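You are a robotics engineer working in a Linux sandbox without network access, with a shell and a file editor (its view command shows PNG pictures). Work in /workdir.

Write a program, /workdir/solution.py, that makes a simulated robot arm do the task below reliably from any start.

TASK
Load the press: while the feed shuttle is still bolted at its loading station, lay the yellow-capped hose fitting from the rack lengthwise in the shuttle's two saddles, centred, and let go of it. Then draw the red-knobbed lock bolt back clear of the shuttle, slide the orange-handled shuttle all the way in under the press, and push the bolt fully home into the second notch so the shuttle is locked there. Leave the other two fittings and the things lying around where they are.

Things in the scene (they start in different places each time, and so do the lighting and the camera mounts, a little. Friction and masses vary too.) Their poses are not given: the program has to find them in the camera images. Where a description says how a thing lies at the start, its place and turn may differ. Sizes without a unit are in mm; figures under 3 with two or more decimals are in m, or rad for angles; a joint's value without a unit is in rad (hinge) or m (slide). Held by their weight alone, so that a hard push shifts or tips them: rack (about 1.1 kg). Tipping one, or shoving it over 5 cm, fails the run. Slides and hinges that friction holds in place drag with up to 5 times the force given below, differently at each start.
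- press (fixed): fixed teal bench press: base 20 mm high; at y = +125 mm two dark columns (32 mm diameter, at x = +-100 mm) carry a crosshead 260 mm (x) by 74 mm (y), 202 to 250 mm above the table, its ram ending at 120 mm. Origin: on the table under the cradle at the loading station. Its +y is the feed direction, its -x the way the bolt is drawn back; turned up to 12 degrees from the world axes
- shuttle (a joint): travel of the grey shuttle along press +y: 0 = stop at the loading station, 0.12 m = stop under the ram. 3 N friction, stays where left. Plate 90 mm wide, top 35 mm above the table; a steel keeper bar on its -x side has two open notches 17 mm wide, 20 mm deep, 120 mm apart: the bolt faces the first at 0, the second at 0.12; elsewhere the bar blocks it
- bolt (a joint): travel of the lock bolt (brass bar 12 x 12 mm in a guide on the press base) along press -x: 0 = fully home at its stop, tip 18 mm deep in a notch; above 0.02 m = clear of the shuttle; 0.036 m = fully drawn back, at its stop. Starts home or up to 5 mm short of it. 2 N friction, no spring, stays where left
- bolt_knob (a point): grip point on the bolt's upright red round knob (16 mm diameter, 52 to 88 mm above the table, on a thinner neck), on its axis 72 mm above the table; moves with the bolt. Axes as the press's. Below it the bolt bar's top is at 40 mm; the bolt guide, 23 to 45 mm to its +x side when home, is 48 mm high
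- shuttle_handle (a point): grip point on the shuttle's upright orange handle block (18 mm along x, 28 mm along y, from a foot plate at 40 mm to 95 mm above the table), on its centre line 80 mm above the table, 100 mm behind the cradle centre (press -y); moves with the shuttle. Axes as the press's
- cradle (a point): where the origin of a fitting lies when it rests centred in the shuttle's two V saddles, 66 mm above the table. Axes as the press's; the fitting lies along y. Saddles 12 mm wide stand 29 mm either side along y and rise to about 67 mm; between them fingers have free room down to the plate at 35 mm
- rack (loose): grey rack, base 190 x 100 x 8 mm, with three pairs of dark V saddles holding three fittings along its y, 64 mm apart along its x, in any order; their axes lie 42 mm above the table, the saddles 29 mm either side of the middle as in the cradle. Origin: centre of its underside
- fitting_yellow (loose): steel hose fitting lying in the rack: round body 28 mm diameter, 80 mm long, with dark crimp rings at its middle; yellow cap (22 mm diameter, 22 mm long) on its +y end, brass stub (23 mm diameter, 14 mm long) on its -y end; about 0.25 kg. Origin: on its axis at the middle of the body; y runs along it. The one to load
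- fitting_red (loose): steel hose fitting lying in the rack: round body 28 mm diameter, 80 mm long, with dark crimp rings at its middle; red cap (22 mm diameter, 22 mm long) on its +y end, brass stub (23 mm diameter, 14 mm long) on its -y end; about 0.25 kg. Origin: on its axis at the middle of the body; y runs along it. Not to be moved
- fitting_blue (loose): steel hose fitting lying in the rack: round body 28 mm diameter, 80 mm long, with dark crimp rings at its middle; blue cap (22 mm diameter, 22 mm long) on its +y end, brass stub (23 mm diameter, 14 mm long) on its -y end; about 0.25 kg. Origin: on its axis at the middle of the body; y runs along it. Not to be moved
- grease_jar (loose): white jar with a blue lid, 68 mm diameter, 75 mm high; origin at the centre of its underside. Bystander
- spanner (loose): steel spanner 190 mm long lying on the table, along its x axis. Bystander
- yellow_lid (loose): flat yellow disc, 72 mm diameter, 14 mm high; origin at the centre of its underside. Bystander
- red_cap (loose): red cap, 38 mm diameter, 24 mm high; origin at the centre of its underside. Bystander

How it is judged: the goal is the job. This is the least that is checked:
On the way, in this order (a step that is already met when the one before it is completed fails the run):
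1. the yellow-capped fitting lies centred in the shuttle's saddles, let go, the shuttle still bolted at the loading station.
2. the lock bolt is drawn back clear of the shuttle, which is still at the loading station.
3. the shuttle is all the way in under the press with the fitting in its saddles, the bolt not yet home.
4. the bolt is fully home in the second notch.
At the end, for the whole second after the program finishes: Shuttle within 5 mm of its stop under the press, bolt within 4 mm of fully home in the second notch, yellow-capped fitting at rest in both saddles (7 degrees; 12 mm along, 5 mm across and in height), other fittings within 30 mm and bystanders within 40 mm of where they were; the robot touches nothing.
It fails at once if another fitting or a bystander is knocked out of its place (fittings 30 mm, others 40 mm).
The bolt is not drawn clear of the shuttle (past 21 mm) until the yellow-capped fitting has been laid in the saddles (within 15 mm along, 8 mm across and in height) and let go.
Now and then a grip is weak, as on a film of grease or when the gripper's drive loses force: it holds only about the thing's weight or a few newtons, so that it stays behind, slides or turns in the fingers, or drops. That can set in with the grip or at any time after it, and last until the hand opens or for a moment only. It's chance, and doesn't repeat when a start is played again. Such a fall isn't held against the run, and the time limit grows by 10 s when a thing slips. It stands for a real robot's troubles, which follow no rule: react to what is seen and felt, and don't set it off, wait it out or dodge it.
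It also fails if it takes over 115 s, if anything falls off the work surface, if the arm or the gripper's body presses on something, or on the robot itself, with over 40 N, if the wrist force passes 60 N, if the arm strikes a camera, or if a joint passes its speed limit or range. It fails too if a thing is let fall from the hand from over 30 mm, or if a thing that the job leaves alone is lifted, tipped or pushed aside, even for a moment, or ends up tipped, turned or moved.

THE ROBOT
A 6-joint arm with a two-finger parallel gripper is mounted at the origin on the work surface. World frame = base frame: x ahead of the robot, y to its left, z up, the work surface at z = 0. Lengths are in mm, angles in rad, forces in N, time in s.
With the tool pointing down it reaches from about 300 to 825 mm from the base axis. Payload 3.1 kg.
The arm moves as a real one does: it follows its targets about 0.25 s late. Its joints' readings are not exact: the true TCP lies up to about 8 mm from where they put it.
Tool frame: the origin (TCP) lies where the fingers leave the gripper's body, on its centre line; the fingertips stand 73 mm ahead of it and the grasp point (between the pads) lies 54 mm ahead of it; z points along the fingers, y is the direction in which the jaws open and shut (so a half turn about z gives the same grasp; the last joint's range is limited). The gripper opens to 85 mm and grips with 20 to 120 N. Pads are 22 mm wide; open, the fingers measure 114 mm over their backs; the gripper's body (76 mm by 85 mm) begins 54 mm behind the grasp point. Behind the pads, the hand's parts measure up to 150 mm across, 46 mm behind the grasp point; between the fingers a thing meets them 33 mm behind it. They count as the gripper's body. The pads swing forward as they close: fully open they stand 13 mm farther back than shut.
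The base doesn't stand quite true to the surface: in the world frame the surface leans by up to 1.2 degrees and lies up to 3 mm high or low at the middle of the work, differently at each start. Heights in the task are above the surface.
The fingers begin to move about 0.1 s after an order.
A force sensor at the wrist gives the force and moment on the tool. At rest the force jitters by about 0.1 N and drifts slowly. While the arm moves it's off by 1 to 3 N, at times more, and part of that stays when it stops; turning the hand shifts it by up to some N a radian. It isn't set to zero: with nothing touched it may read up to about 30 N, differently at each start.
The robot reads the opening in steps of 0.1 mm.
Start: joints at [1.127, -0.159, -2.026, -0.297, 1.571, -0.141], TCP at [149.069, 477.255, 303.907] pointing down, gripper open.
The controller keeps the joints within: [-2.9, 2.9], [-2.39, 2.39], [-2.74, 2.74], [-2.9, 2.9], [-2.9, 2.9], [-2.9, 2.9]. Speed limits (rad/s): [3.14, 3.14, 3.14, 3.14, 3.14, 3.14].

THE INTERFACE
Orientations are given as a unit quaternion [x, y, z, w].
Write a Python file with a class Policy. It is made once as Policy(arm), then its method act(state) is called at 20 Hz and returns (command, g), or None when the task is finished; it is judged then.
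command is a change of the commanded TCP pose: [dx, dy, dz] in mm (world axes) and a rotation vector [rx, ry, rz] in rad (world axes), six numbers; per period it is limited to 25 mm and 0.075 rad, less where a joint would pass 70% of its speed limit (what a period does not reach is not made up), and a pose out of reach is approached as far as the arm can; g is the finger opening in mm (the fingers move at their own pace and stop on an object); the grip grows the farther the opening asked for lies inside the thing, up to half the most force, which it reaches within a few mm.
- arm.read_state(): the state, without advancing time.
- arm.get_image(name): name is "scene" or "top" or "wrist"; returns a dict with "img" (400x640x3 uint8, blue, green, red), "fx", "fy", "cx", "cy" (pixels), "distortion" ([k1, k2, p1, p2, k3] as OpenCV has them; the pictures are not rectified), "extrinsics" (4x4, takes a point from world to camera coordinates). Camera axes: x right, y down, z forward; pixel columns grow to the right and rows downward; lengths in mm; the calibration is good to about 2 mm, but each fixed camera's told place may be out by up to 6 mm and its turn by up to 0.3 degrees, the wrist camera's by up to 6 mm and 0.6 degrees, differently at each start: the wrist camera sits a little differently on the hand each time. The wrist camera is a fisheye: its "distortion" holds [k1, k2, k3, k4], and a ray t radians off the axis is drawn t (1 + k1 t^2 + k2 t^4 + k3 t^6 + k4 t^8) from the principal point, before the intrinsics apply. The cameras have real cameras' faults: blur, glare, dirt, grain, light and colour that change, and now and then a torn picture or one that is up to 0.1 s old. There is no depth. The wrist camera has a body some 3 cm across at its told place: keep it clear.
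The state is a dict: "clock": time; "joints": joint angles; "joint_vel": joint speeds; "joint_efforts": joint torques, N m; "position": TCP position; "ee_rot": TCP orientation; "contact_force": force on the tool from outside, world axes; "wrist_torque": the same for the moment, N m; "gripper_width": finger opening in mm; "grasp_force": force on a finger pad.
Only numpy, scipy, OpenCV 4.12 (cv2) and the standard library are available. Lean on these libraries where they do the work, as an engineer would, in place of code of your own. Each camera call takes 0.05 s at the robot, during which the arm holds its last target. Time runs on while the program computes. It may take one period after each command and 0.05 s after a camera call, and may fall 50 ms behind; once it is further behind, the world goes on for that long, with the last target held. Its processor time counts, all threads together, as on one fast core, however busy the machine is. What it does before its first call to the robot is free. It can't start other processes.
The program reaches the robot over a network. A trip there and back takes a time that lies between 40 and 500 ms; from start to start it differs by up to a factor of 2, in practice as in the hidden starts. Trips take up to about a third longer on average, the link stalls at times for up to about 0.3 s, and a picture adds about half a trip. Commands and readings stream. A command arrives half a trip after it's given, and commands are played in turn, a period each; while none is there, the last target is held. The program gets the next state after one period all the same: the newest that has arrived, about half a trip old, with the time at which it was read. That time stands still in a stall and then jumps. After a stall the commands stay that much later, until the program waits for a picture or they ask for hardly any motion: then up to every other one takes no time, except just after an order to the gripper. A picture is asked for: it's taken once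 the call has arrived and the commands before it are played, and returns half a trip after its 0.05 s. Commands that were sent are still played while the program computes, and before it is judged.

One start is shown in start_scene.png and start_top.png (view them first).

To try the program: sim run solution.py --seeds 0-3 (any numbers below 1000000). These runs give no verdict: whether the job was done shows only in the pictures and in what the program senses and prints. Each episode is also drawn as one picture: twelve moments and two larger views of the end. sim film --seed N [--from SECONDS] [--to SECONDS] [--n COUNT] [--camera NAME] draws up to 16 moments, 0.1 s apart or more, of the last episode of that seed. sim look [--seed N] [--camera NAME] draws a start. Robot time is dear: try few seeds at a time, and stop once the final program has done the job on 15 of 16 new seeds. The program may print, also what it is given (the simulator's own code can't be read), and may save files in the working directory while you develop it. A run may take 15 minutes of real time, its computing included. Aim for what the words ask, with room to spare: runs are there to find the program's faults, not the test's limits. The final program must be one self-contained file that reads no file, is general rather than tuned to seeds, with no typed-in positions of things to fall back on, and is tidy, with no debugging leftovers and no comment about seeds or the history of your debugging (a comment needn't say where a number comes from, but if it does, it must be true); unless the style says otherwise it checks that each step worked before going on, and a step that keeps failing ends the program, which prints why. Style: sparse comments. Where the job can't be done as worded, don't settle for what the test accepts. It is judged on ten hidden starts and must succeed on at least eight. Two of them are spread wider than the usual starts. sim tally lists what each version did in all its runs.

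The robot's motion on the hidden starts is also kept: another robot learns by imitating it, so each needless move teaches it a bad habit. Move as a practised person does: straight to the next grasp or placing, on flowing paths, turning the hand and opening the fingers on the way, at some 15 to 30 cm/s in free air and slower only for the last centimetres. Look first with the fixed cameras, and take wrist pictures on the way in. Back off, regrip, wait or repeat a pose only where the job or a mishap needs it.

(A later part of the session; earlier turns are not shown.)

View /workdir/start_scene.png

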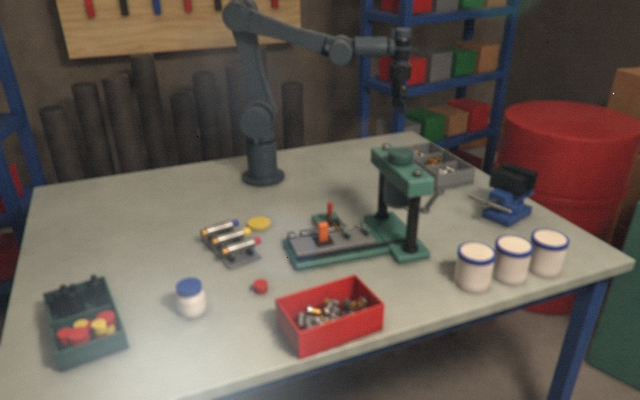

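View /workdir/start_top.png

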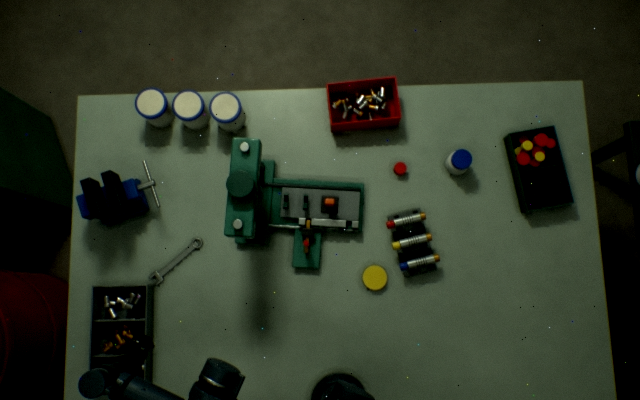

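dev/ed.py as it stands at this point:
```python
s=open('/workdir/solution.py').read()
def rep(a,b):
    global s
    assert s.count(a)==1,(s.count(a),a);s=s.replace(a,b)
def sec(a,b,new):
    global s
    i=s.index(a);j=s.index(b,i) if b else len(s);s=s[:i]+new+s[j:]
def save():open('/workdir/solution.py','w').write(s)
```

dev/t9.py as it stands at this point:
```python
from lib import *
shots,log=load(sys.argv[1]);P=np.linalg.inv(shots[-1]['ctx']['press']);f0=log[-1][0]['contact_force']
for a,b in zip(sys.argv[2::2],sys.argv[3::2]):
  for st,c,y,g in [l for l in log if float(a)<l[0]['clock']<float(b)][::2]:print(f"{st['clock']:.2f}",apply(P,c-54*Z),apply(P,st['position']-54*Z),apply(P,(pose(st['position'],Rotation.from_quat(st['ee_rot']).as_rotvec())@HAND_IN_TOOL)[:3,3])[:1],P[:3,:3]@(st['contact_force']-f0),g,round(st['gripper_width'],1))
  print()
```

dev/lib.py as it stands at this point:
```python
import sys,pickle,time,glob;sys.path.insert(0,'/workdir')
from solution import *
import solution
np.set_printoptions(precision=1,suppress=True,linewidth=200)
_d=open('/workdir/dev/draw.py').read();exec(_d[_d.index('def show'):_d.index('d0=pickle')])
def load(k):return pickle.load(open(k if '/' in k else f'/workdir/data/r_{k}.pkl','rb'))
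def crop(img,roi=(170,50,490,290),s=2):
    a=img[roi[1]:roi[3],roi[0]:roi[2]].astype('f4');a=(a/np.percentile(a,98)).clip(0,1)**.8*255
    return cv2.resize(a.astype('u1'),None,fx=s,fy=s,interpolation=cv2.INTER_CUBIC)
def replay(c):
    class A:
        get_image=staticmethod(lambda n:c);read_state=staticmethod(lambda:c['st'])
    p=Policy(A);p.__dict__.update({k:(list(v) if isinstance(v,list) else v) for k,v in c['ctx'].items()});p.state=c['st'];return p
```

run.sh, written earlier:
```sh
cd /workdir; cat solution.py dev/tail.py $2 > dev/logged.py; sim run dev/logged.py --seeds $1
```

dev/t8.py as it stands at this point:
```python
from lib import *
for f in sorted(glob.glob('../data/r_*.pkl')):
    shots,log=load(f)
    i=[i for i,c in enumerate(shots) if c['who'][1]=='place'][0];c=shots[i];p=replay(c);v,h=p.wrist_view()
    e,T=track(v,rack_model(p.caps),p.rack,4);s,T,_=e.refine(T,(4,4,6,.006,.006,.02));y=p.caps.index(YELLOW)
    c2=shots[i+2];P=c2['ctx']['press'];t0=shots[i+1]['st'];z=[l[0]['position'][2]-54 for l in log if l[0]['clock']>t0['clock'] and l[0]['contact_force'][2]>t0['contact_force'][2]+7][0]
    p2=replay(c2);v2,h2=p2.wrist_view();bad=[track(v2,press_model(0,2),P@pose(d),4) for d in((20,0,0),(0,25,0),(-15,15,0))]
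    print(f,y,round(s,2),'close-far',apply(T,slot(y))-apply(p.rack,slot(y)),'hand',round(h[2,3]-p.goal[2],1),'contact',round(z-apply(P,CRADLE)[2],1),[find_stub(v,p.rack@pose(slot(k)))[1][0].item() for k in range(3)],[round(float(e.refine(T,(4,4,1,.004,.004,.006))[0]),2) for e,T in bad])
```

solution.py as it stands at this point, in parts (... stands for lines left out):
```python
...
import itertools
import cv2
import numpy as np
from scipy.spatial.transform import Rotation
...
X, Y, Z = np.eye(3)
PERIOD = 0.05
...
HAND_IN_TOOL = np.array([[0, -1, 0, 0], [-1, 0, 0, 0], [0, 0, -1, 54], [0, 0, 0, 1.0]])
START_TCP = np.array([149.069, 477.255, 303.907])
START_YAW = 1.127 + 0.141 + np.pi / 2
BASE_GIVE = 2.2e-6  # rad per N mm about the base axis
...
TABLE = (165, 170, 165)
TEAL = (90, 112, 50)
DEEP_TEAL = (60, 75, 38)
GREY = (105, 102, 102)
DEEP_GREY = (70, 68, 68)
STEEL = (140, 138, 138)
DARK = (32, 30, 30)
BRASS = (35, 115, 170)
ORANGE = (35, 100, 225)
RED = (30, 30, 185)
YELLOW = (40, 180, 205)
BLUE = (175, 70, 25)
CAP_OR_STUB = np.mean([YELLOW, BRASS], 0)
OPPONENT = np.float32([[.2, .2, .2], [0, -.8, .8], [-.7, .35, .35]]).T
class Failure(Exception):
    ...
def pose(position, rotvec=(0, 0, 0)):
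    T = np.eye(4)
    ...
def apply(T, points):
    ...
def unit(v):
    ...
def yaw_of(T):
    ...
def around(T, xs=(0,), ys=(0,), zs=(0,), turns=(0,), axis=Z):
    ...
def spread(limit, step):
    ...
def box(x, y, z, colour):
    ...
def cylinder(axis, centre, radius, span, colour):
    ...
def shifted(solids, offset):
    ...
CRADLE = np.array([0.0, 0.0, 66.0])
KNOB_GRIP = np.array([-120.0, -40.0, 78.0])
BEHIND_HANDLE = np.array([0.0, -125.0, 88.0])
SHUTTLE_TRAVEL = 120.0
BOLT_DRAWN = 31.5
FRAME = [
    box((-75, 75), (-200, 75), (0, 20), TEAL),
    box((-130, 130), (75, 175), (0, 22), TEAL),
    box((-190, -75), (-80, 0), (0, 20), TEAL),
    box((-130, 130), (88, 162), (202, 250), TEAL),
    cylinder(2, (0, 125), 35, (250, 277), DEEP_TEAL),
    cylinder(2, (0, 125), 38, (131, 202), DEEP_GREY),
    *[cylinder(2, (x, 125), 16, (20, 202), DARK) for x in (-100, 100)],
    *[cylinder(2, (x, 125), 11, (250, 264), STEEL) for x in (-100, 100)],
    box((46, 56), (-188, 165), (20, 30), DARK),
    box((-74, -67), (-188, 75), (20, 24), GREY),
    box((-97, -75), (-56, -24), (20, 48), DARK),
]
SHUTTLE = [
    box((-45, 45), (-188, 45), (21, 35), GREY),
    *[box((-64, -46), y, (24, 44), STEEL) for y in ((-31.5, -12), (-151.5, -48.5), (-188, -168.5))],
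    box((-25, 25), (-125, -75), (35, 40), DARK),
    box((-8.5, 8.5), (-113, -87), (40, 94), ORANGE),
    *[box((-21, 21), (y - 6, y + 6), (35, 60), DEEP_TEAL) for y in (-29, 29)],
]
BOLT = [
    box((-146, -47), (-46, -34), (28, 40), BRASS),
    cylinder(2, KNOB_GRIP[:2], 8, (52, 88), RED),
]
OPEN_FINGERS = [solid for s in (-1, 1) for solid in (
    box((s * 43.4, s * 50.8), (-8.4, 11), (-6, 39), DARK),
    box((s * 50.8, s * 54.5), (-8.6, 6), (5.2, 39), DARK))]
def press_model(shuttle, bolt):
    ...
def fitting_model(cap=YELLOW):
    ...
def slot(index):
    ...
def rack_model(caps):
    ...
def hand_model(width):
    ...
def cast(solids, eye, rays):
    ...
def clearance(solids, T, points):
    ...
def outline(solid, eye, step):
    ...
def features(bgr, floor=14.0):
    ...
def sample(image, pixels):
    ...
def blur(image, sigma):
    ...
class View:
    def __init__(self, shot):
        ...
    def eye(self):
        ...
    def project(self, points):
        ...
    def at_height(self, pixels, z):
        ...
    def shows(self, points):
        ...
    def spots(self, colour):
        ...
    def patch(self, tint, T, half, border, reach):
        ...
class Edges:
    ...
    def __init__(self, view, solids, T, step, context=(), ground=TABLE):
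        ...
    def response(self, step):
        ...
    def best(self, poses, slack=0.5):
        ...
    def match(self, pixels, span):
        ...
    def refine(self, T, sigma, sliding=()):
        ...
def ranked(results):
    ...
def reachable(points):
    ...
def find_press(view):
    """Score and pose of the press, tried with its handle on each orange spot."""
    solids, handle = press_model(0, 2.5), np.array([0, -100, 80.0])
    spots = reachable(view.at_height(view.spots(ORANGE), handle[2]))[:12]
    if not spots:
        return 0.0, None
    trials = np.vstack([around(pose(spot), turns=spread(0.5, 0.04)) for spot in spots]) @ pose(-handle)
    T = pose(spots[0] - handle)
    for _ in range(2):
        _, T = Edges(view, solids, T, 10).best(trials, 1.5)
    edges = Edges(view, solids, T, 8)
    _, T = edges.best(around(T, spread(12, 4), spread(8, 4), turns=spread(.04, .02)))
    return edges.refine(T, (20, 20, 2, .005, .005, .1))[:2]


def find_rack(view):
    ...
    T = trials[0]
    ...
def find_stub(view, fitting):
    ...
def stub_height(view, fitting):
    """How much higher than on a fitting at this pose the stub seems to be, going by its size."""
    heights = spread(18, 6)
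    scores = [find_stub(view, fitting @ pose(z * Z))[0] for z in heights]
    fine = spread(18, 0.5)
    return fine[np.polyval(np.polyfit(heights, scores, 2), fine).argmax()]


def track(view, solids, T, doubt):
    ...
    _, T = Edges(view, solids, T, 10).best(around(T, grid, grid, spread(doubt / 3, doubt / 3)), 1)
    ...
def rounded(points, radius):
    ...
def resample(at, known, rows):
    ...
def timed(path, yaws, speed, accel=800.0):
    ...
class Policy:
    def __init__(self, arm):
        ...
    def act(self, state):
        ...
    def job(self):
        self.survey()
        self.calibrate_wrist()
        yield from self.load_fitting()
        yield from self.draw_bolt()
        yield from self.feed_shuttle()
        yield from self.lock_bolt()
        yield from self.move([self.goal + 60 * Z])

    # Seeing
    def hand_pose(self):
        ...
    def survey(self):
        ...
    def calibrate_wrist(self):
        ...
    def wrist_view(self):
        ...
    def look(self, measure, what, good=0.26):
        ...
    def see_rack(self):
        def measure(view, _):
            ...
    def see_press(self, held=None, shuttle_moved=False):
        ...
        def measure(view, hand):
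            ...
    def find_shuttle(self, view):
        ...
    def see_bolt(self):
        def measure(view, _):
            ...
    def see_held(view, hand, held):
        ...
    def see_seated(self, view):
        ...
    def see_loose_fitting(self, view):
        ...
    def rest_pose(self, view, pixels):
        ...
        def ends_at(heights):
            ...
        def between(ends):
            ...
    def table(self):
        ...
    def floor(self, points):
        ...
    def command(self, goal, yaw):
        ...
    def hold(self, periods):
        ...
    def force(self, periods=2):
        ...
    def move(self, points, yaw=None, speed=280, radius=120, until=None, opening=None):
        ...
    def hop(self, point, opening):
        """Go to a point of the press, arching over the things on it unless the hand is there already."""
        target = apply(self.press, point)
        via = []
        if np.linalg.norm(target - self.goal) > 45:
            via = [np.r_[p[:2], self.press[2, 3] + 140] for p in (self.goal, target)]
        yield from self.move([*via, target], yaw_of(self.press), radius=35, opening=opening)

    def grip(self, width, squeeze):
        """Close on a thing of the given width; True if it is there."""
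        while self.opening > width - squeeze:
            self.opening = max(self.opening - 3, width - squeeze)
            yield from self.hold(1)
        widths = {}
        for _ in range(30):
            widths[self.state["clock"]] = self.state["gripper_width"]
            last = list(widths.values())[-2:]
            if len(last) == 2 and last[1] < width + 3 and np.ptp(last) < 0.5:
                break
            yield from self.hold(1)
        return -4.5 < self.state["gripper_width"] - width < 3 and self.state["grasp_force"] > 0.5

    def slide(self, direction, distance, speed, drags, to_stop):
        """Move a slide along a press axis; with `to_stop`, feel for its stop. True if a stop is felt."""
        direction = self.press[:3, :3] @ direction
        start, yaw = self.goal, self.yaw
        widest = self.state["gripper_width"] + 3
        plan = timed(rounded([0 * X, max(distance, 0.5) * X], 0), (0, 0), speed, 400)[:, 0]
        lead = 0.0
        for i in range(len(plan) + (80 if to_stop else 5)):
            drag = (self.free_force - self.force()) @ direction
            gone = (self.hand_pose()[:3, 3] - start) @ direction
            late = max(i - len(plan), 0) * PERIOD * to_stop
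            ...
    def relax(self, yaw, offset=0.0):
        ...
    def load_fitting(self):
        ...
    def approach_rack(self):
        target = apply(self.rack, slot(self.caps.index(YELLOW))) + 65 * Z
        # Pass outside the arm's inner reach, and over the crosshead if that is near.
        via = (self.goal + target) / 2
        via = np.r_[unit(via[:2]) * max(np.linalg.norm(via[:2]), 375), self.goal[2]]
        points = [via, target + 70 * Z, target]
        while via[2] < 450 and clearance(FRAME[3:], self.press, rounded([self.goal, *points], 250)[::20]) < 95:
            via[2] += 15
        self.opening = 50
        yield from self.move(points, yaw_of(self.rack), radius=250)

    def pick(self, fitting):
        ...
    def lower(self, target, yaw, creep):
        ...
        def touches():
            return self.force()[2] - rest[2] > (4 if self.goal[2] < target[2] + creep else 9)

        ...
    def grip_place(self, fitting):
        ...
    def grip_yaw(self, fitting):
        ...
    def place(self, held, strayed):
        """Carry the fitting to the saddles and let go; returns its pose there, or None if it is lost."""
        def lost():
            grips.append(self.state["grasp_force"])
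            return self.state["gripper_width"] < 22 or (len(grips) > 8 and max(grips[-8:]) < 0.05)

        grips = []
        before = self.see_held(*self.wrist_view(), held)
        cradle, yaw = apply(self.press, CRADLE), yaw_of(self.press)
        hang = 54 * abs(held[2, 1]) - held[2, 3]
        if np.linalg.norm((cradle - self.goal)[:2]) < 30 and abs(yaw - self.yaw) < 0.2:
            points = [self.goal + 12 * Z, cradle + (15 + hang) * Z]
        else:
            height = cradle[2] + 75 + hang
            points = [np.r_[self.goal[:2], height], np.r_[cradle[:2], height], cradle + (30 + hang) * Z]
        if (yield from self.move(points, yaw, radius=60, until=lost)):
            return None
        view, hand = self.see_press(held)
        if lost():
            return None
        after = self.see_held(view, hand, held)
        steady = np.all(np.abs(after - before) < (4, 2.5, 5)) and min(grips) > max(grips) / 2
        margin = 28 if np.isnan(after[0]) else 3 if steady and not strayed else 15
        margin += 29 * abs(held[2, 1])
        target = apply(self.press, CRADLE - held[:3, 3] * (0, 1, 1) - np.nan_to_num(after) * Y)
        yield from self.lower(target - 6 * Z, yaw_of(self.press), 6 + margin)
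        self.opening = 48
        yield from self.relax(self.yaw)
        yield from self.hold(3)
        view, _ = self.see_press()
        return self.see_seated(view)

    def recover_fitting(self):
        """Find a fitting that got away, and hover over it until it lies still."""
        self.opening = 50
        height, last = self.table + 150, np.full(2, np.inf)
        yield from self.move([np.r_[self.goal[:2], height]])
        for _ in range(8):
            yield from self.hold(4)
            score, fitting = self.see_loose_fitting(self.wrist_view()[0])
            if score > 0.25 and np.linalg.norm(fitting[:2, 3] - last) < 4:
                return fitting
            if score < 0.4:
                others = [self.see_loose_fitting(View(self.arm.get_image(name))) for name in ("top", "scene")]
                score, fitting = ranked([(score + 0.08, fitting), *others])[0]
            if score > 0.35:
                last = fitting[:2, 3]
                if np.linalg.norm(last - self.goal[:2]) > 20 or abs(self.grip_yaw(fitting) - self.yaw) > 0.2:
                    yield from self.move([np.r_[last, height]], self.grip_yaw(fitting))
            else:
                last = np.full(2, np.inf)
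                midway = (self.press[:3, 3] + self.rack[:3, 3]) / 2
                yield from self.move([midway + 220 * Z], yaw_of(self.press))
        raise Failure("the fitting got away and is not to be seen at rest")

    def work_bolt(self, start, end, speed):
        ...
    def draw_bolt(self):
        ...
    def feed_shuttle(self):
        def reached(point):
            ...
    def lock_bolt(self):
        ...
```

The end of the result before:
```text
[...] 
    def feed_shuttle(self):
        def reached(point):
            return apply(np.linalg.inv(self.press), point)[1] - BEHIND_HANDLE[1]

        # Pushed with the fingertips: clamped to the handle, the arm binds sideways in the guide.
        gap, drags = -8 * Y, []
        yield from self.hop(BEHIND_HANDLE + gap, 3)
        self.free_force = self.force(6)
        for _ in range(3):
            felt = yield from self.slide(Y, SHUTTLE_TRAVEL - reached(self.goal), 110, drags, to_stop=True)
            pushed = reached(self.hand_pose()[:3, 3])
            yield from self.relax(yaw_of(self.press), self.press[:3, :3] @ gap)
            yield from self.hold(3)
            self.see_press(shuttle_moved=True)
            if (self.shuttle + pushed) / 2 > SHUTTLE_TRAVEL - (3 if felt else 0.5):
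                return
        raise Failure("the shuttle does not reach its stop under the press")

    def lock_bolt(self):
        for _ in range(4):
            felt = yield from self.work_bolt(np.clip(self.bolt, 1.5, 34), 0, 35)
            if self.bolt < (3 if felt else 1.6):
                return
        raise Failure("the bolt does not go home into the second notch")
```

```bash
cd /workdir/dev; python3 - <<'E'
from ed import *
rep('spread(12, 4), spread(8, 4), turns=spread(.04, .02)','spread(40, 4), spread(16, 4), turns=spread(.03, .03)')
rep('(4 if self.goal[2] < target[2] + creep else 9)','(4 if creep and self.hand_pose()[2, 3] < near[2] + 4 else 10)')
sec('    def grip(self','    def slide','''    def grip(self, width, squeeze):
        """Close on a thing of the given width, anew if the grip feels weak; True if it is held."""
        for again in range(3):
            if again:
                self.opening = width + 14
                yield from self.hold(7)
            while self.opening > width - squeeze:
                self.opening = max(self.opening - 3, width - squeeze)
                yield from self.hold(1)
            for _ in range(24):
                if self.state["gripper_width"] < width - 4.5:
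                    return False
                if self.state["grasp_force"] > 30 and self.state["gripper_width"] < width + 3:
                    return True
                yield from self.hold(1)
            if self.state["grasp_force"] > 30:
                break
        return False

''')
save()
E
cd ..; bash dev/run.sh 100-107 > /tmp/o.txt; grep -vE 'grip True|lower False|picture|slide False 28.5' /tmp/o.txt | cut -c1-135
```

```text
seed 100: ran (35.86 s, 0.81 s of it while the program computed)
  peaks (forces smoothed over 0.04 s; joint_speed as a share of its limit): {'wrist_N': 29.06, 'joint_speed': 0.25}
  printed:
      6.4 F[3.1 1.7 0.4] the rack 0.34 [ 523.2 -397.5   -2.9    0.1    0.    15.3] 0.0
      8.6 F[-0.5  1.3 -1.3] held [ 0.5 -1.  -5. ]
     11.7 F[-4.7  1.5  5.8] the press 0.4 [619.9   6.8  -2.5  -0.4   0.2 -10.2] 0.0
     11.7 F[-4.7  1.5  5.8] held [ -0.5  -1.  -10.5]
     17.1 F[-0.6  0.4 -3.9] lower True 21.0 [ 0.7 -0.6  5.7]
     18.1 F[-1.8  0.8  8.1] the press 0.35 [620.6   6.3  -3.   -0.3   0.4 -10.4] 0.0
     18.1 F[-1.8  0.8  8.1] seated [ 0.  0. 66.]
     22.4 F[5.7 0.9 6.6] the bolt's knob 0.96 28.5 
     26.2 F[-11.6 -10.4   8.3] slide True 128.0 [ 0.4 -4.7 88.9] 3.0 7.9
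     27.1 F[ -6.5 -22.    1.3] the press 0.37 [620.7   8.6  -3.2  -0.2   0.4  -9.7] 116.5
     32.6 F[-8.6  1.4 13.7] slide True 28.5 [-119.5  -39.8   78.5] 14.5 60.6
     33.5 F[-13.1   1.7  17.2] the bolt's knob 0.97 -0.5 
     34.2 F[-14.4   1.8  18.2] end data/r_621_-9.pkl
seed 101: ran (32.44 s, 0.6 s of it while the program computed)
  peaks (forces smoothed over 0.04 s; joint_speed as a share of its limit): {'wrist_N': 30.28, 'joint_speed': 0.25}
  printed:
      5.4 F[ 3.3 -3.5 -2.2] the rack 0.45 [ 458.8 -281.5   -1.3    0.    -0.2  -10.7] 0.0
      7.4 F[-2.5  2.2  3.5] held [  1.  -3. -18.]
     10.7 F[-4.4  2.1  6.3] the press 0.5 [573.4 134.7  -2.3  -0.2  -0.6  -8.9] 0.0
     10.7 F[-4.4  2.1  6.3] held [  1.   -3.  -12.5]
     15.4 F[ 1.  -1.6 -3.7] lower True 21.0 [0.1 0.  6.8]
     16.3 F[-11.2  -2.2   8.5] the press 0.45 [573.6 135.4  -5.7  -0.1  -0.5  -8.8] 0.0
     16.3 F[-11.2  -2.2   8.5] seated [-0.  2. 66.]
     20.3 F[5.2 0.4 4.9] the bolt's knob 1.0 29.5 
     24.2 F[-11.1 -15.6   8.5] slide True 128.0 [-0.7 -4.5 87.9] 3.0 9.8
     24.9 F[ -7.4 -24.5   4.7] the press 0.49 [573.5 136.2  -4.3  -0.1  -0.7  -8.4] 118.3
     29.6 F[-10.3  -5.2  15.5] slide True 29.5 [-120.4  -39.9   79. ] 14.4 60.5
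     30.1 F[-15.4  -4.7  20. ] the bolt's knob 1.0 0.5 
     30.9 F[-16.9  -4.6  21.1] end data/r_578_128.pkl
seed 102: ran (31.71 s, 0.83 s of it while the program computed)
  peaks (forces smoothed over 0.04 s; joint_speed as a share of its limit): {'wrist_N': 30.34, 'joint_speed': 0.24}
  printed:
      5.7 F[ 1.3 -0.9 -2.9] the rack 0.3 [ 494.1 -294.1  -10.9    0.1    0.     2.8] 0.0
      7.7 F[ 2.6 -0.6  0.8] held [ -1.  -2. -18.]
     10.8 F[7.1 0.4 5.1] the press 0.4 [571.9 116.5  -2.1   0.2  -0.   -4.3] 0.0
     10.8 F[7.1 0.4 5.1] held [ -1.   -2.5 -17. ]
     14.6 F[3.9 0.3 5.4] the press 0.36 [572.3 116.5  -3.4   0.2   0.2  -4.3] 0.0
     14.6 F[3.9 0.3 5.4] seated [ 0.  0. 66.]
     18.6 F[6.9 0.8 2.7] the bolt's knob 0.99 29.0 
     22.7 F[ -9.3 -11.8   5.5] slide True 128.0 [-0.  -4.8 88.7] 3.0 6.7
     23.4 F[-10.5 -16.2   6.8] the press 0.43 [572.2 117.4  -2.    0.3   0.1  -4. ] 120.8
     28.8 F[-10.1   5.4  15.7] slide True 29.0 [-119.   -39.6   78.6] 14.4 60.3
     29.4 F[-15.2   5.2  20.3] the bolt's knob 1.0 -1.0 
     30.2 F[-16.2   5.5  21.1] end data/r_582_115.pkl
seed 103: ran (31.92 s, 0.62 s of it while the program computed)
  peaks (forces smoothed over 0.04 s; joint_speed as a share of its limit): {'wrist_N': 25.87, 'joint_speed': 0.26}
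  printed:
      6.0 F[-2.3  1.9  1. ] the rack 0.39 [ 584.7 -305.1   -5.9   -0.1   -0.     5.4] 0.0
      8.3 F[-1.2  1.2 -0.1] held [ 0.5 -1.  -2.5]
     11.5 F[-6.4  2.   6.1] the press 0.41 [659.8  98.1  -3.5   0.   -0.3   8.5] 0.0
     11.5 F[-6.4  2.   6.1] held [ 0.  -0.5 -2.5]
     13.8 F[-4.6 -0.2  1.3] lower True 9.1 [0.1 0.  5.6]
     14.7 F[-16.1  -0.5  11.6] the press 0.37 [659.8  97.4  -3.6  -0.   -0.4   8.3] 0.0
     14.7 F[-16.1  -0.5  11.6] seated [-0.  0. 66.]
     19.1 F[1.9 2.3 9.2] the bolt's knob 0.95 29.0 
     23.0 F[ -6.7 -13.8   9. ] slide True 128.0 [ 3.2 -5.  89.1] 3.0 7.8
     23.9 F[ -0.6 -20.4   8.3] the press 0.38 [659.6  97.9  -4.1   0.1  -0.3   8.7] 119.6
     28.7 F[-7.9 -0.6 11.9] slide True 29.0 [-120.1  -40.1   78.9] 14.5 60.4
     29.5 F[-11.8  -1.1  14.8] the bolt's knob 0.96 0.5 
     30.3 F[-12.6  -1.3  15.3] end data/r_667_101.pkl
seed 104: ran (29.83 s, 0.48 s of it while the program computed)
  peaks (forces smoothed over 0.04 s; joint_speed as a share of its limit): {'wrist_N': 24.74, 'joint_speed': 0.26}
  printed:
      4.8 F[ 1.   1.6 -3.5] the rack 0.43 [ 457.6 -197.    -4.8   -0.    -0.    -3. ] 0.0
      6.8 F[-1.1 -1.3 -0.6] held [  1.5   0.5 -12. ]
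      9.9 F[-3.7  1.8  6.5] the press 0.43 [596.6 205.1  -2.9   0.5   0.9  -8. ] 0.0
      9.9 F[-3.7  1.8  6.5] held [ 1.5  0.5 -9. ]
     12.0 F[ 0.1 -0.2 -3.2] lower True 9.0 [ 0.9 -0.4  6.8]
     12.7 F[-7.7 -1.7 12.1] the press 0.41 [596.3 204.8  -1.9   0.4   0.8  -8.3] 0.0
     12.7 F[-7.7 -1.7 12.1] seated [ 0.  0. 66.]
     16.8 F[ 3.2 -0.2  9.4] the bolt's knob 1.0 28.5 
     20.7 F[-10.6 -14.    6.5] slide True 128.0 [-1.1 -4.6 87.5] 3.0 9.1
     21.5 F[ -7.7 -23.    5.6] the press 0.48 [596.5 206.4  -1.5   0.4   0.7  -7.5] 117.6
     26.9 F[-7.6  1.9 12.7] slide True 28.5 [-119.1  -39.9   78.7] 14.5 60.5
     27.5 F[-11.9   1.9  16. ] the bolt's knob 0.99 -0.5 
     28.3 F[-13.    1.9  16.6] end data/r_594_203.pkl
seed 105: ran (36.59 s, 1.06 s of it while the program computed)
  peaks (forces smoothed over 0.04 s; joint_speed as a share of its limit): {'wrist_N': 33.38, 'joint_speed': 0.26}
  printed:
      6.3 F[ 2.6 -2.2  1. ] the rack 0.43 [ 466.3 -405.7    2.1   -0.1    0.     2.6] 0.0
      8.7 F[ 0.2 -2.5  0.3] held [  0.5   0.  -11.5]
     12.5 F[-1.   0.8  6. ] the press 0.47 [591.7  52.5  -1.9  -0.2   0.2   1.2] 0.0
     12.5 F[-1.   0.8  6. ] held [ 1.  0. -3.]
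     17.2 F[-0.  -1.7 -3.3] lower True 21.1 [ 0.9 -0.2  8.6]
     18.2 F[-3.3 -1.  11.5] the press 0.44 [591.6  51.9  -1.9  -0.2   0.3   1.1] 0.0
     18.2 F[-3.3 -1.  11.5] seated [ 0.   0.5 66. ]
     22.6 F[ 7.1 -1.2  8.5] the bolt's knob 0.96 28.5 
     26.6 F[-10.3 -14.6   5. ] slide True 128.0 [ 2.6 -4.7 89.7] 3.0 8.6
     27.5 F[ 11.3 -22.4  -0.4] the press 0.49 [591.2  52.9  -1.6  -0.2   0.2   1.4] 119.1
     33.4 F[-9.9 -0.7 15.8] slide True 28.5 [-118.7  -40.3   78.6] 14.6 60.9
     34.2 F[-14.9  -0.6  19.9] the bolt's knob 0.96 -1.0 
     34.9 F[-16.   -0.8  20.7] end data/r_604_56.pkl
seed 106: ran (34.73 s, 0.58 s of it while the program computed)
  peaks (forces smoothed over 0.04 s; joint_speed as a share of its limit): {'wrist_N': 29.87, 'joint_speed': 0.24}
  printed:
      6.2 F[-2.   8.1  0.1] the rack 0.48 [ 542.9 -289.3   -5.4    0.1    0.1   -9. ] 0.0
      8.5 F[-3.1  1.8  2.2] held [ -0.5  -1.  -18. ]
     11.6 F[-4.4  0.5  5.6] the press 0.47 [649.3  97.4  -0.5   0.1  -0.3  -0.3] 0.0
     11.6 F[-4.4  0.5  5.6] held [  0.5  -1.  -11. ]
     16.5 F[ 0.2 -1.4 -3.3] lower True 21.1 [ 0.4 -0.   7.5]
     17.4 F[-15.1  -1.9  12.9] the press 0.45 [649.4  96.5  -1.4   0.1  -0.2  -0.4] 0.0
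     17.4 F[-15.1  -1.9  12.9] seated [ 0.   1.5 66. ]
     21.8 F[ 6.9 -1.4  8.1] the bolt's knob 0.97 29.0 
     25.9 F[ -9.3 -16.5   9.1] slide True 128.0 [ 0.8 -5.3 90.2] 3.0 8.7
     26.8 F[-10.  -22.3   9.6] the press 0.49 [649.7  97.1  -3.    0.2  -0.4  -0.2] 121.6
     31.5 F[-10.4  -1.9  14.9] slide True 29.0 [-120.3  -39.9   79. ] 14.5 60.5
     32.3 F[-15.3  -2.2  18.6] the bolt's knob 0.98 1.5 
     33.1 F[-16.2  -2.3  19.3] end data/r_652_87.pkl
seed 107: ran (33.07 s, 0.92 s of it while the program computed)
  peaks (forces smoothed over 0.04 s; joint_speed as a share of its limit): {'wrist_N': 31.13, 'joint_speed': 0.25}
  printed:
      6.2 F[-2.8 10.5 -0.9] the rack 0.48 [ 466.4 -338.1    0.7   -0.1   -0.    17. ] 0.0
      8.4 F[-3.4 -0.   1.2] held [ 0.   2.5 -9. ]
     11.7 F[-3.4  1.4  5.6] the press 0.45 [584.7  83.8   1.2  -0.4  -0.    6. ] 0.0
     11.7 F[-3.4  1.4  5.6] held [ 0.5  2.5 -4.5]
     15.6 F[-0.   1.1  1.6] the press 0.41 [584.6  85.1  -0.5  -0.5  -0.1   5.8] 0.0
     15.6 F[-0.   1.1  1.6] seated [ 0.  -1.5 66. ]
     19.8 F[5.4 1.1 5.1] the bolt's knob 0.96 29.0 
     23.6 F[ -7.5 -15.1   7.1] slide True 128.0 [ 3.2 -4.7 89.7] 3.0 9.1
     24.5 F[  5.1 -21.5   4.1] the press 0.42 [584.6  85.4  -2.4  -0.2   0.    6.6] 118.7
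     30.0 F[-10.3   0.2  14.9] slide True 29.0 [-119.2  -40.2   78.6] 14.4 60.3
     30.7 F[-15.6  -0.2  19. ] the bolt's knob 0.96 -0.5 
     31.4 F[-16.6  -0.3  20. ] end data/r_587_71.pkl
8 run
```

```bash
cd /workdir/dev; grep -E 'lower False [1-9]' /tmp/o.txt; python3 t9.py 582_115 13.2 14.8; python3 t9.py 587_71 14.1 15.8; cat > t8.py <<'E'
from lib import *
def width(v,T):
    hs=np.arange(7,13.1,1);_,o=find_stub(v,T)
    s=[v.patch((-1,.3,.7),T@pose(o+(0,-47,4)),(h,3),(19-h,0),(2,0))[0] for h in hs]
    k=np.clip(np.argmax(s),1,5);a,b,c=s[k-1:k+2];return (hs[k]+.5*(c-a)/(2*b-a-c))
for f in sorted(glob.glob('../data/r_*.pkl')):
    shots,log=load(f)
    i=[i for i,c in enumerate(shots) if c['who'][1]=='place'][0]
    if 'see_press' not in shots[i+1]['who'] or shots[i+1]['st']['gripper_width']<22:continue
    o=[]
    for c in shots[i:i+2]:
        p=replay(c);v,h=p.wrist_view();o.append([stub_height(v,h@pose(-10*Z)),120*np.log(width(v,h)/11)])
    p=replay(shots[i]);v,h=p.wrist_view();y=p.caps.index(YELLOW)
    e,T=track(v,rack_model(p.caps),p.rack,4);s,T,_=e.refine(T,(4,4,8,.006,.006,.02))
    P=shots[i+2]['ctx']['press'];t0=shots[i+1]['st'];z=[l[0]['position'][2]-54 for l in log if t0['clock']<l[0]['clock']<shots[i+2]['st']['clock'] and l[0]['contact_force'][2]>t0['contact_force'][2]+7]
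    print(f[8:],np.array(o[0]),np.diff(o,axis=0)[0],'close-far',round((apply(T,slot(y))-apply(p.rack,slot(y)))[2],1),'contact',z and round(z[0]-apply(P,CRADLE)[2],1))
E
OMP_NUM_THREADS=1 python3 t8.py
```

```text
     13.8 F[ 0.3  0.4 -2.8] lower False 9.1 [ 0.7 -0.2  3.3]
     14.7 F[-0.3  1.3 -2.7] lower False 9.0 [0.3 0.  2.6]
13.22 [-0.3  2.  62.3] [-0.3  2.  64.9] [-0.3] [-1.1  0.3 -2.2] 18 26.4
13.31 [-0.3  2.  61.9] [-0.3  2.  64.6] [-0.3] [-0.9  0.3 -2.1] 18 26.4
13.41 [-0.3  2.  61.5] [-0.1  2.  64.4] [-0.1] [-0.5  0.2 -2. ] 18 26.4
13.52 [-0.3  2.  61.1] [-0.   2.  64.2] [0.1] [-0.2  0.3 -1.4] 18 26.4
13.62 [-0.3  2.  60.7] [ 0.1  2.  64. ] [0.2] [ 0.1  0.5 -0.7] 18 26.4
13.72 [-0.3  2.  60.3] [ 0.2  2.  63.8] [0.4] [0.9 0.6 0.3] 18 26.4
13.80 [ 0.1  2.  62. ] [ 0.4  1.9 63.6] [0.5] [1.2 0.6 1. ] 48 26.4
13.92 [ 0.4  1.9 63.7] [ 0.5  1.9 63.4] [0.7] [2.2 0.5 2.4] 48 26.4
14.01 [ 0.4  1.9 63.7] [ 0.6  1.8 63.2] [0.9] [3.2 0.8 3.4] 48 26.4
14.12 [ 0.4  1.9 65.1] [ 0.8  1.8 63. ] [1.] [2.7 0.8 6.2] 48 26.4
14.74 [ 0.4  2.  74. ] [-1.9  1.7 58.8] [-2.4] [-1.   0.3 -0.5] 48 48.0

14.13 [ 0.  -3.8 64.7] [ 0.  -3.8 67.1] [0.] [ 0.5 -0.1 -1.5] 18 26.3
14.23 [ 0.  -3.8 64.3] [ 0.  -3.8 66.7] [0.] [ 0.6  0.1 -1.4] 18 26.3
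14.33 [ 0.  -3.8 63.9] [ 0.  -3.8 66.3] [0.] [ 0.4  0.1 -1.4] 18 26.3
14.43 [ 0.  -3.8 63.5] [ 0.  -3.8 65.9] [0.] [ 0.4 -0.  -1.6] 18 26.3
14.53 [ 0.  -3.8 63.1] [ 0.  -3.8 65.5] [0.] [ 0.7  0.4 -1.5] 18 26.3
14.63 [ 0.  -3.8 62.7] [ 0.1 -3.8 65.2] [0.1] [ 0.7  0.3 -1.1] 18 26.3
14.72 [ 0.1 -3.8 63.1] [ 0.2 -3.8 65.1] [0.3] [ 1.2  0.3 -0.8] 48 26.3
14.82 [ 0.2 -3.8 64.4] [ 0.4 -3.8 64.9] [0.5] [ 1.5  0.4 -0.2] 48 26.3
14.93 [ 0.3 -3.8 65.1] [ 0.5 -3.8 64.7] [0.6] [1.9 0.5 0.3] 48 26.3
15.01 [ 0.3 -3.8 65.1] [ 0.6 -3.8 64.5] [0.8] [0.8 0.6 2.1] 48 26.3
15.71 [ 0.3 -3.9 70. ] [-0.9 -3.7 61.9] [-1.2] [0.6 0.2 0.6] 48 48.0

r_570_215.pkl [ -2.  -29.6] [  -0.5 -122.1] close-far -0.8 contact -2.3
r_571_147.pkl [  5.  -13.2] [-1.  -4.2] close-far -0.6 contact 0.5
r_578_128.pkl [-12.  -38.4] [8.5 5.2] close-far -2.2 contact 0.7
r_582_115.pkl [-15.5 -84.7] [6.5 0.8] close-far 1.7 contact -3.3
r_587_71.pkl [  0.  -35.9] [ 5.5 22.9] close-far 0.3 contact []
r_594_203.pkl [ -4.  -45.7] [3.5 7.6] close-far -0.6 contact 0.7
r_604_56.pkl [ -3.  -21.7] [9.5 9.3] close-far -1.2 contact 2.3
r_608_-19.pkl [  0.5 -22.6] [  3.5 -12.6] close-far -1.6 contact -0.5
r_614_127.pkl [  0.5 -57.2] [  1.5 -20.9] close-far -0.2 contact -1.7
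r_621_-9.pkl [  5.  -20.2] [ -6.5 -50. ] close-far 0.3 contact -0.4
r_642_59.pkl [ -5.  -27.4] [-0.5  4.8] close-far -1.4 contact 4.6
r_644_167.pkl [ -2.  -15.1] [3.  0.6] close-far -4.0 contact 1.8
r_647_143.pkl [ -1.  -18.9] [ 2.5 -8.3] close-far 0.7 contact 0.2
r_652_87.pkl [-10.  -33.2] [8.5 8.9] close-far -1.3 contact 1.5
r_667_101.pkl [ 8.5 -8.9] [  0.  -13.3] close-far 2.8 contact -0.4
```

```bash
cd /workdir/dev; python3 - <<'E'
from ed import *
rep('heights = spread(18, 6)','heights = spread(21, 7) - 9');rep('fine = spread(18, 0.5)','fine = np.arange(heights[0], heights[-1], 0.5)')
sec('        steady = np.all','        self.opening = 48','''        steady = np.all(np.abs(after - before)[:2] < (4, 2.5)) and min(grips) > max(grips) / 2
        # Creep from higher up the less sure it is where the fitting sits between the pads.
        if steady and not strayed:
            margin = 3 + np.clip(before[2] - after[2], 0, 12)
        else:
            margin = 29 * abs(held[2, 1]) + (28 if np.isnan(after[0]) else 15)
        target = apply(self.press, CRADLE - held[:3, 3] * (0, 1, 1) - np.nan_to_num(after) * Y)
        yield from self.lower(target - 7 * Z, yaw_of(self.press), 7 + margin)
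''')
rep('''        yield from self.move([self.goal + 60 * Z])
''','''        yield from self.move([self.goal + 60 * Z])
        print(f"Press loaded: shuttle seen at {self.shuttle:.0f} mm, bolt at {self.bolt:.1f} mm")
''')
rep('''        self.opening = 50
        height, last''','''        print("The fitting got away: looking for it")
        self.opening = 50
        height, last''')
save()
E
cd ..; sim run solution.py --seeds 200-207
```

```text
seed 200: ran (35.86 s, 1.97 s of it while the program computed)
  peaks (forces smoothed over 0.04 s; joint_speed as a share of its limit): {'wrist_N': 34.51, 'joint_speed': 0.24}
  printed:
    Press loaded: shuttle seen at 119 mm, bolt at 1.0 mm
seed 201: ran (35.47 s, 1.83 s of it while the program computed)
  peaks (forces smoothed over 0.04 s; joint_speed as a share of its limit): {'wrist_N': 33.94, 'joint_speed': 0.25}
  printed:
    Press loaded: shuttle seen at 119 mm, bolt at -1.0 mm
seed 202: ran (32.87 s, 2.27 s of it while the program computed)
  peaks (forces smoothed over 0.04 s; joint_speed as a share of its limit): {'wrist_N': 26.53, 'joint_speed': 0.26}
  printed:
    Press loaded: shuttle seen at 119 mm, bolt at -1.0 mm
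seed 203: ran (33.74 s, 1.94 s of it while the program computed)
  peaks (forces smoothed over 0.04 s; joint_speed as a share of its limit): {'wrist_N': 31.73, 'joint_speed': 0.25}
  printed:
    Press loaded: shuttle seen at 119 mm, bolt at 0.0 mm
seed 204: ran (30.81 s, 0.29 s of it while the program computed)
  peaks (forces smoothed over 0.04 s; joint_speed as a share of its limit): {'wrist_N': 29.01, 'joint_speed': 0.26}
  printed:
    Press loaded: shuttle seen at 118 mm, bolt at -0.5 mm
seed 205: ran (31.15 s, 0.53 s of it while the program computed)
  peaks (forces smoothed over 0.04 s; joint_speed as a share of its limit): {'wrist_N': 33.69, 'joint_speed': 0.25}
  printed:
    Press loaded: shuttle seen at 119 mm, bolt at -0.5 mm
seed 206: ran (32.77 s, 2.62 s of it while the program computed)
  peaks (forces smoothed over 0.04 s; joint_speed as a share of its limit): {'wrist_N': 32.28, 'joint_speed': 0.3}
  printed:
    Press loaded: shuttle seen at 120 mm, bolt at 0.5 mm
seed 207: ran (32.82 s, 1.36 s of it while the program computed)
  peaks (forces smoothed over 0.04 s; joint_speed as a share of its limit): {'wrist_N': 35.96, 'joint_speed': 0.24}
  printed:
    Press loaded: shuttle seen at 119 mm, bolt at 0.0 mm
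seed 200 drawn, picture: /workdir/pics/film_52_200.png
seed 201 drawn, picture: /workdir/pics/film_52_201.png
seed 202 drawn, picture: /workdir/pics/film_52_202.png
seed 203 drawn, picture: /workdir/pics/film_52_203.png
seed 204 drawn, picture: /workdir/pics/film_52_204.png
seed 205 drawn, picture: /workdir/pics/film_52_205.png
seed 206 drawn, picture: /workdir/pics/film_52_206.png
seed 207 drawn, picture: /workdir/pics/film_52_207.png
8 run
```

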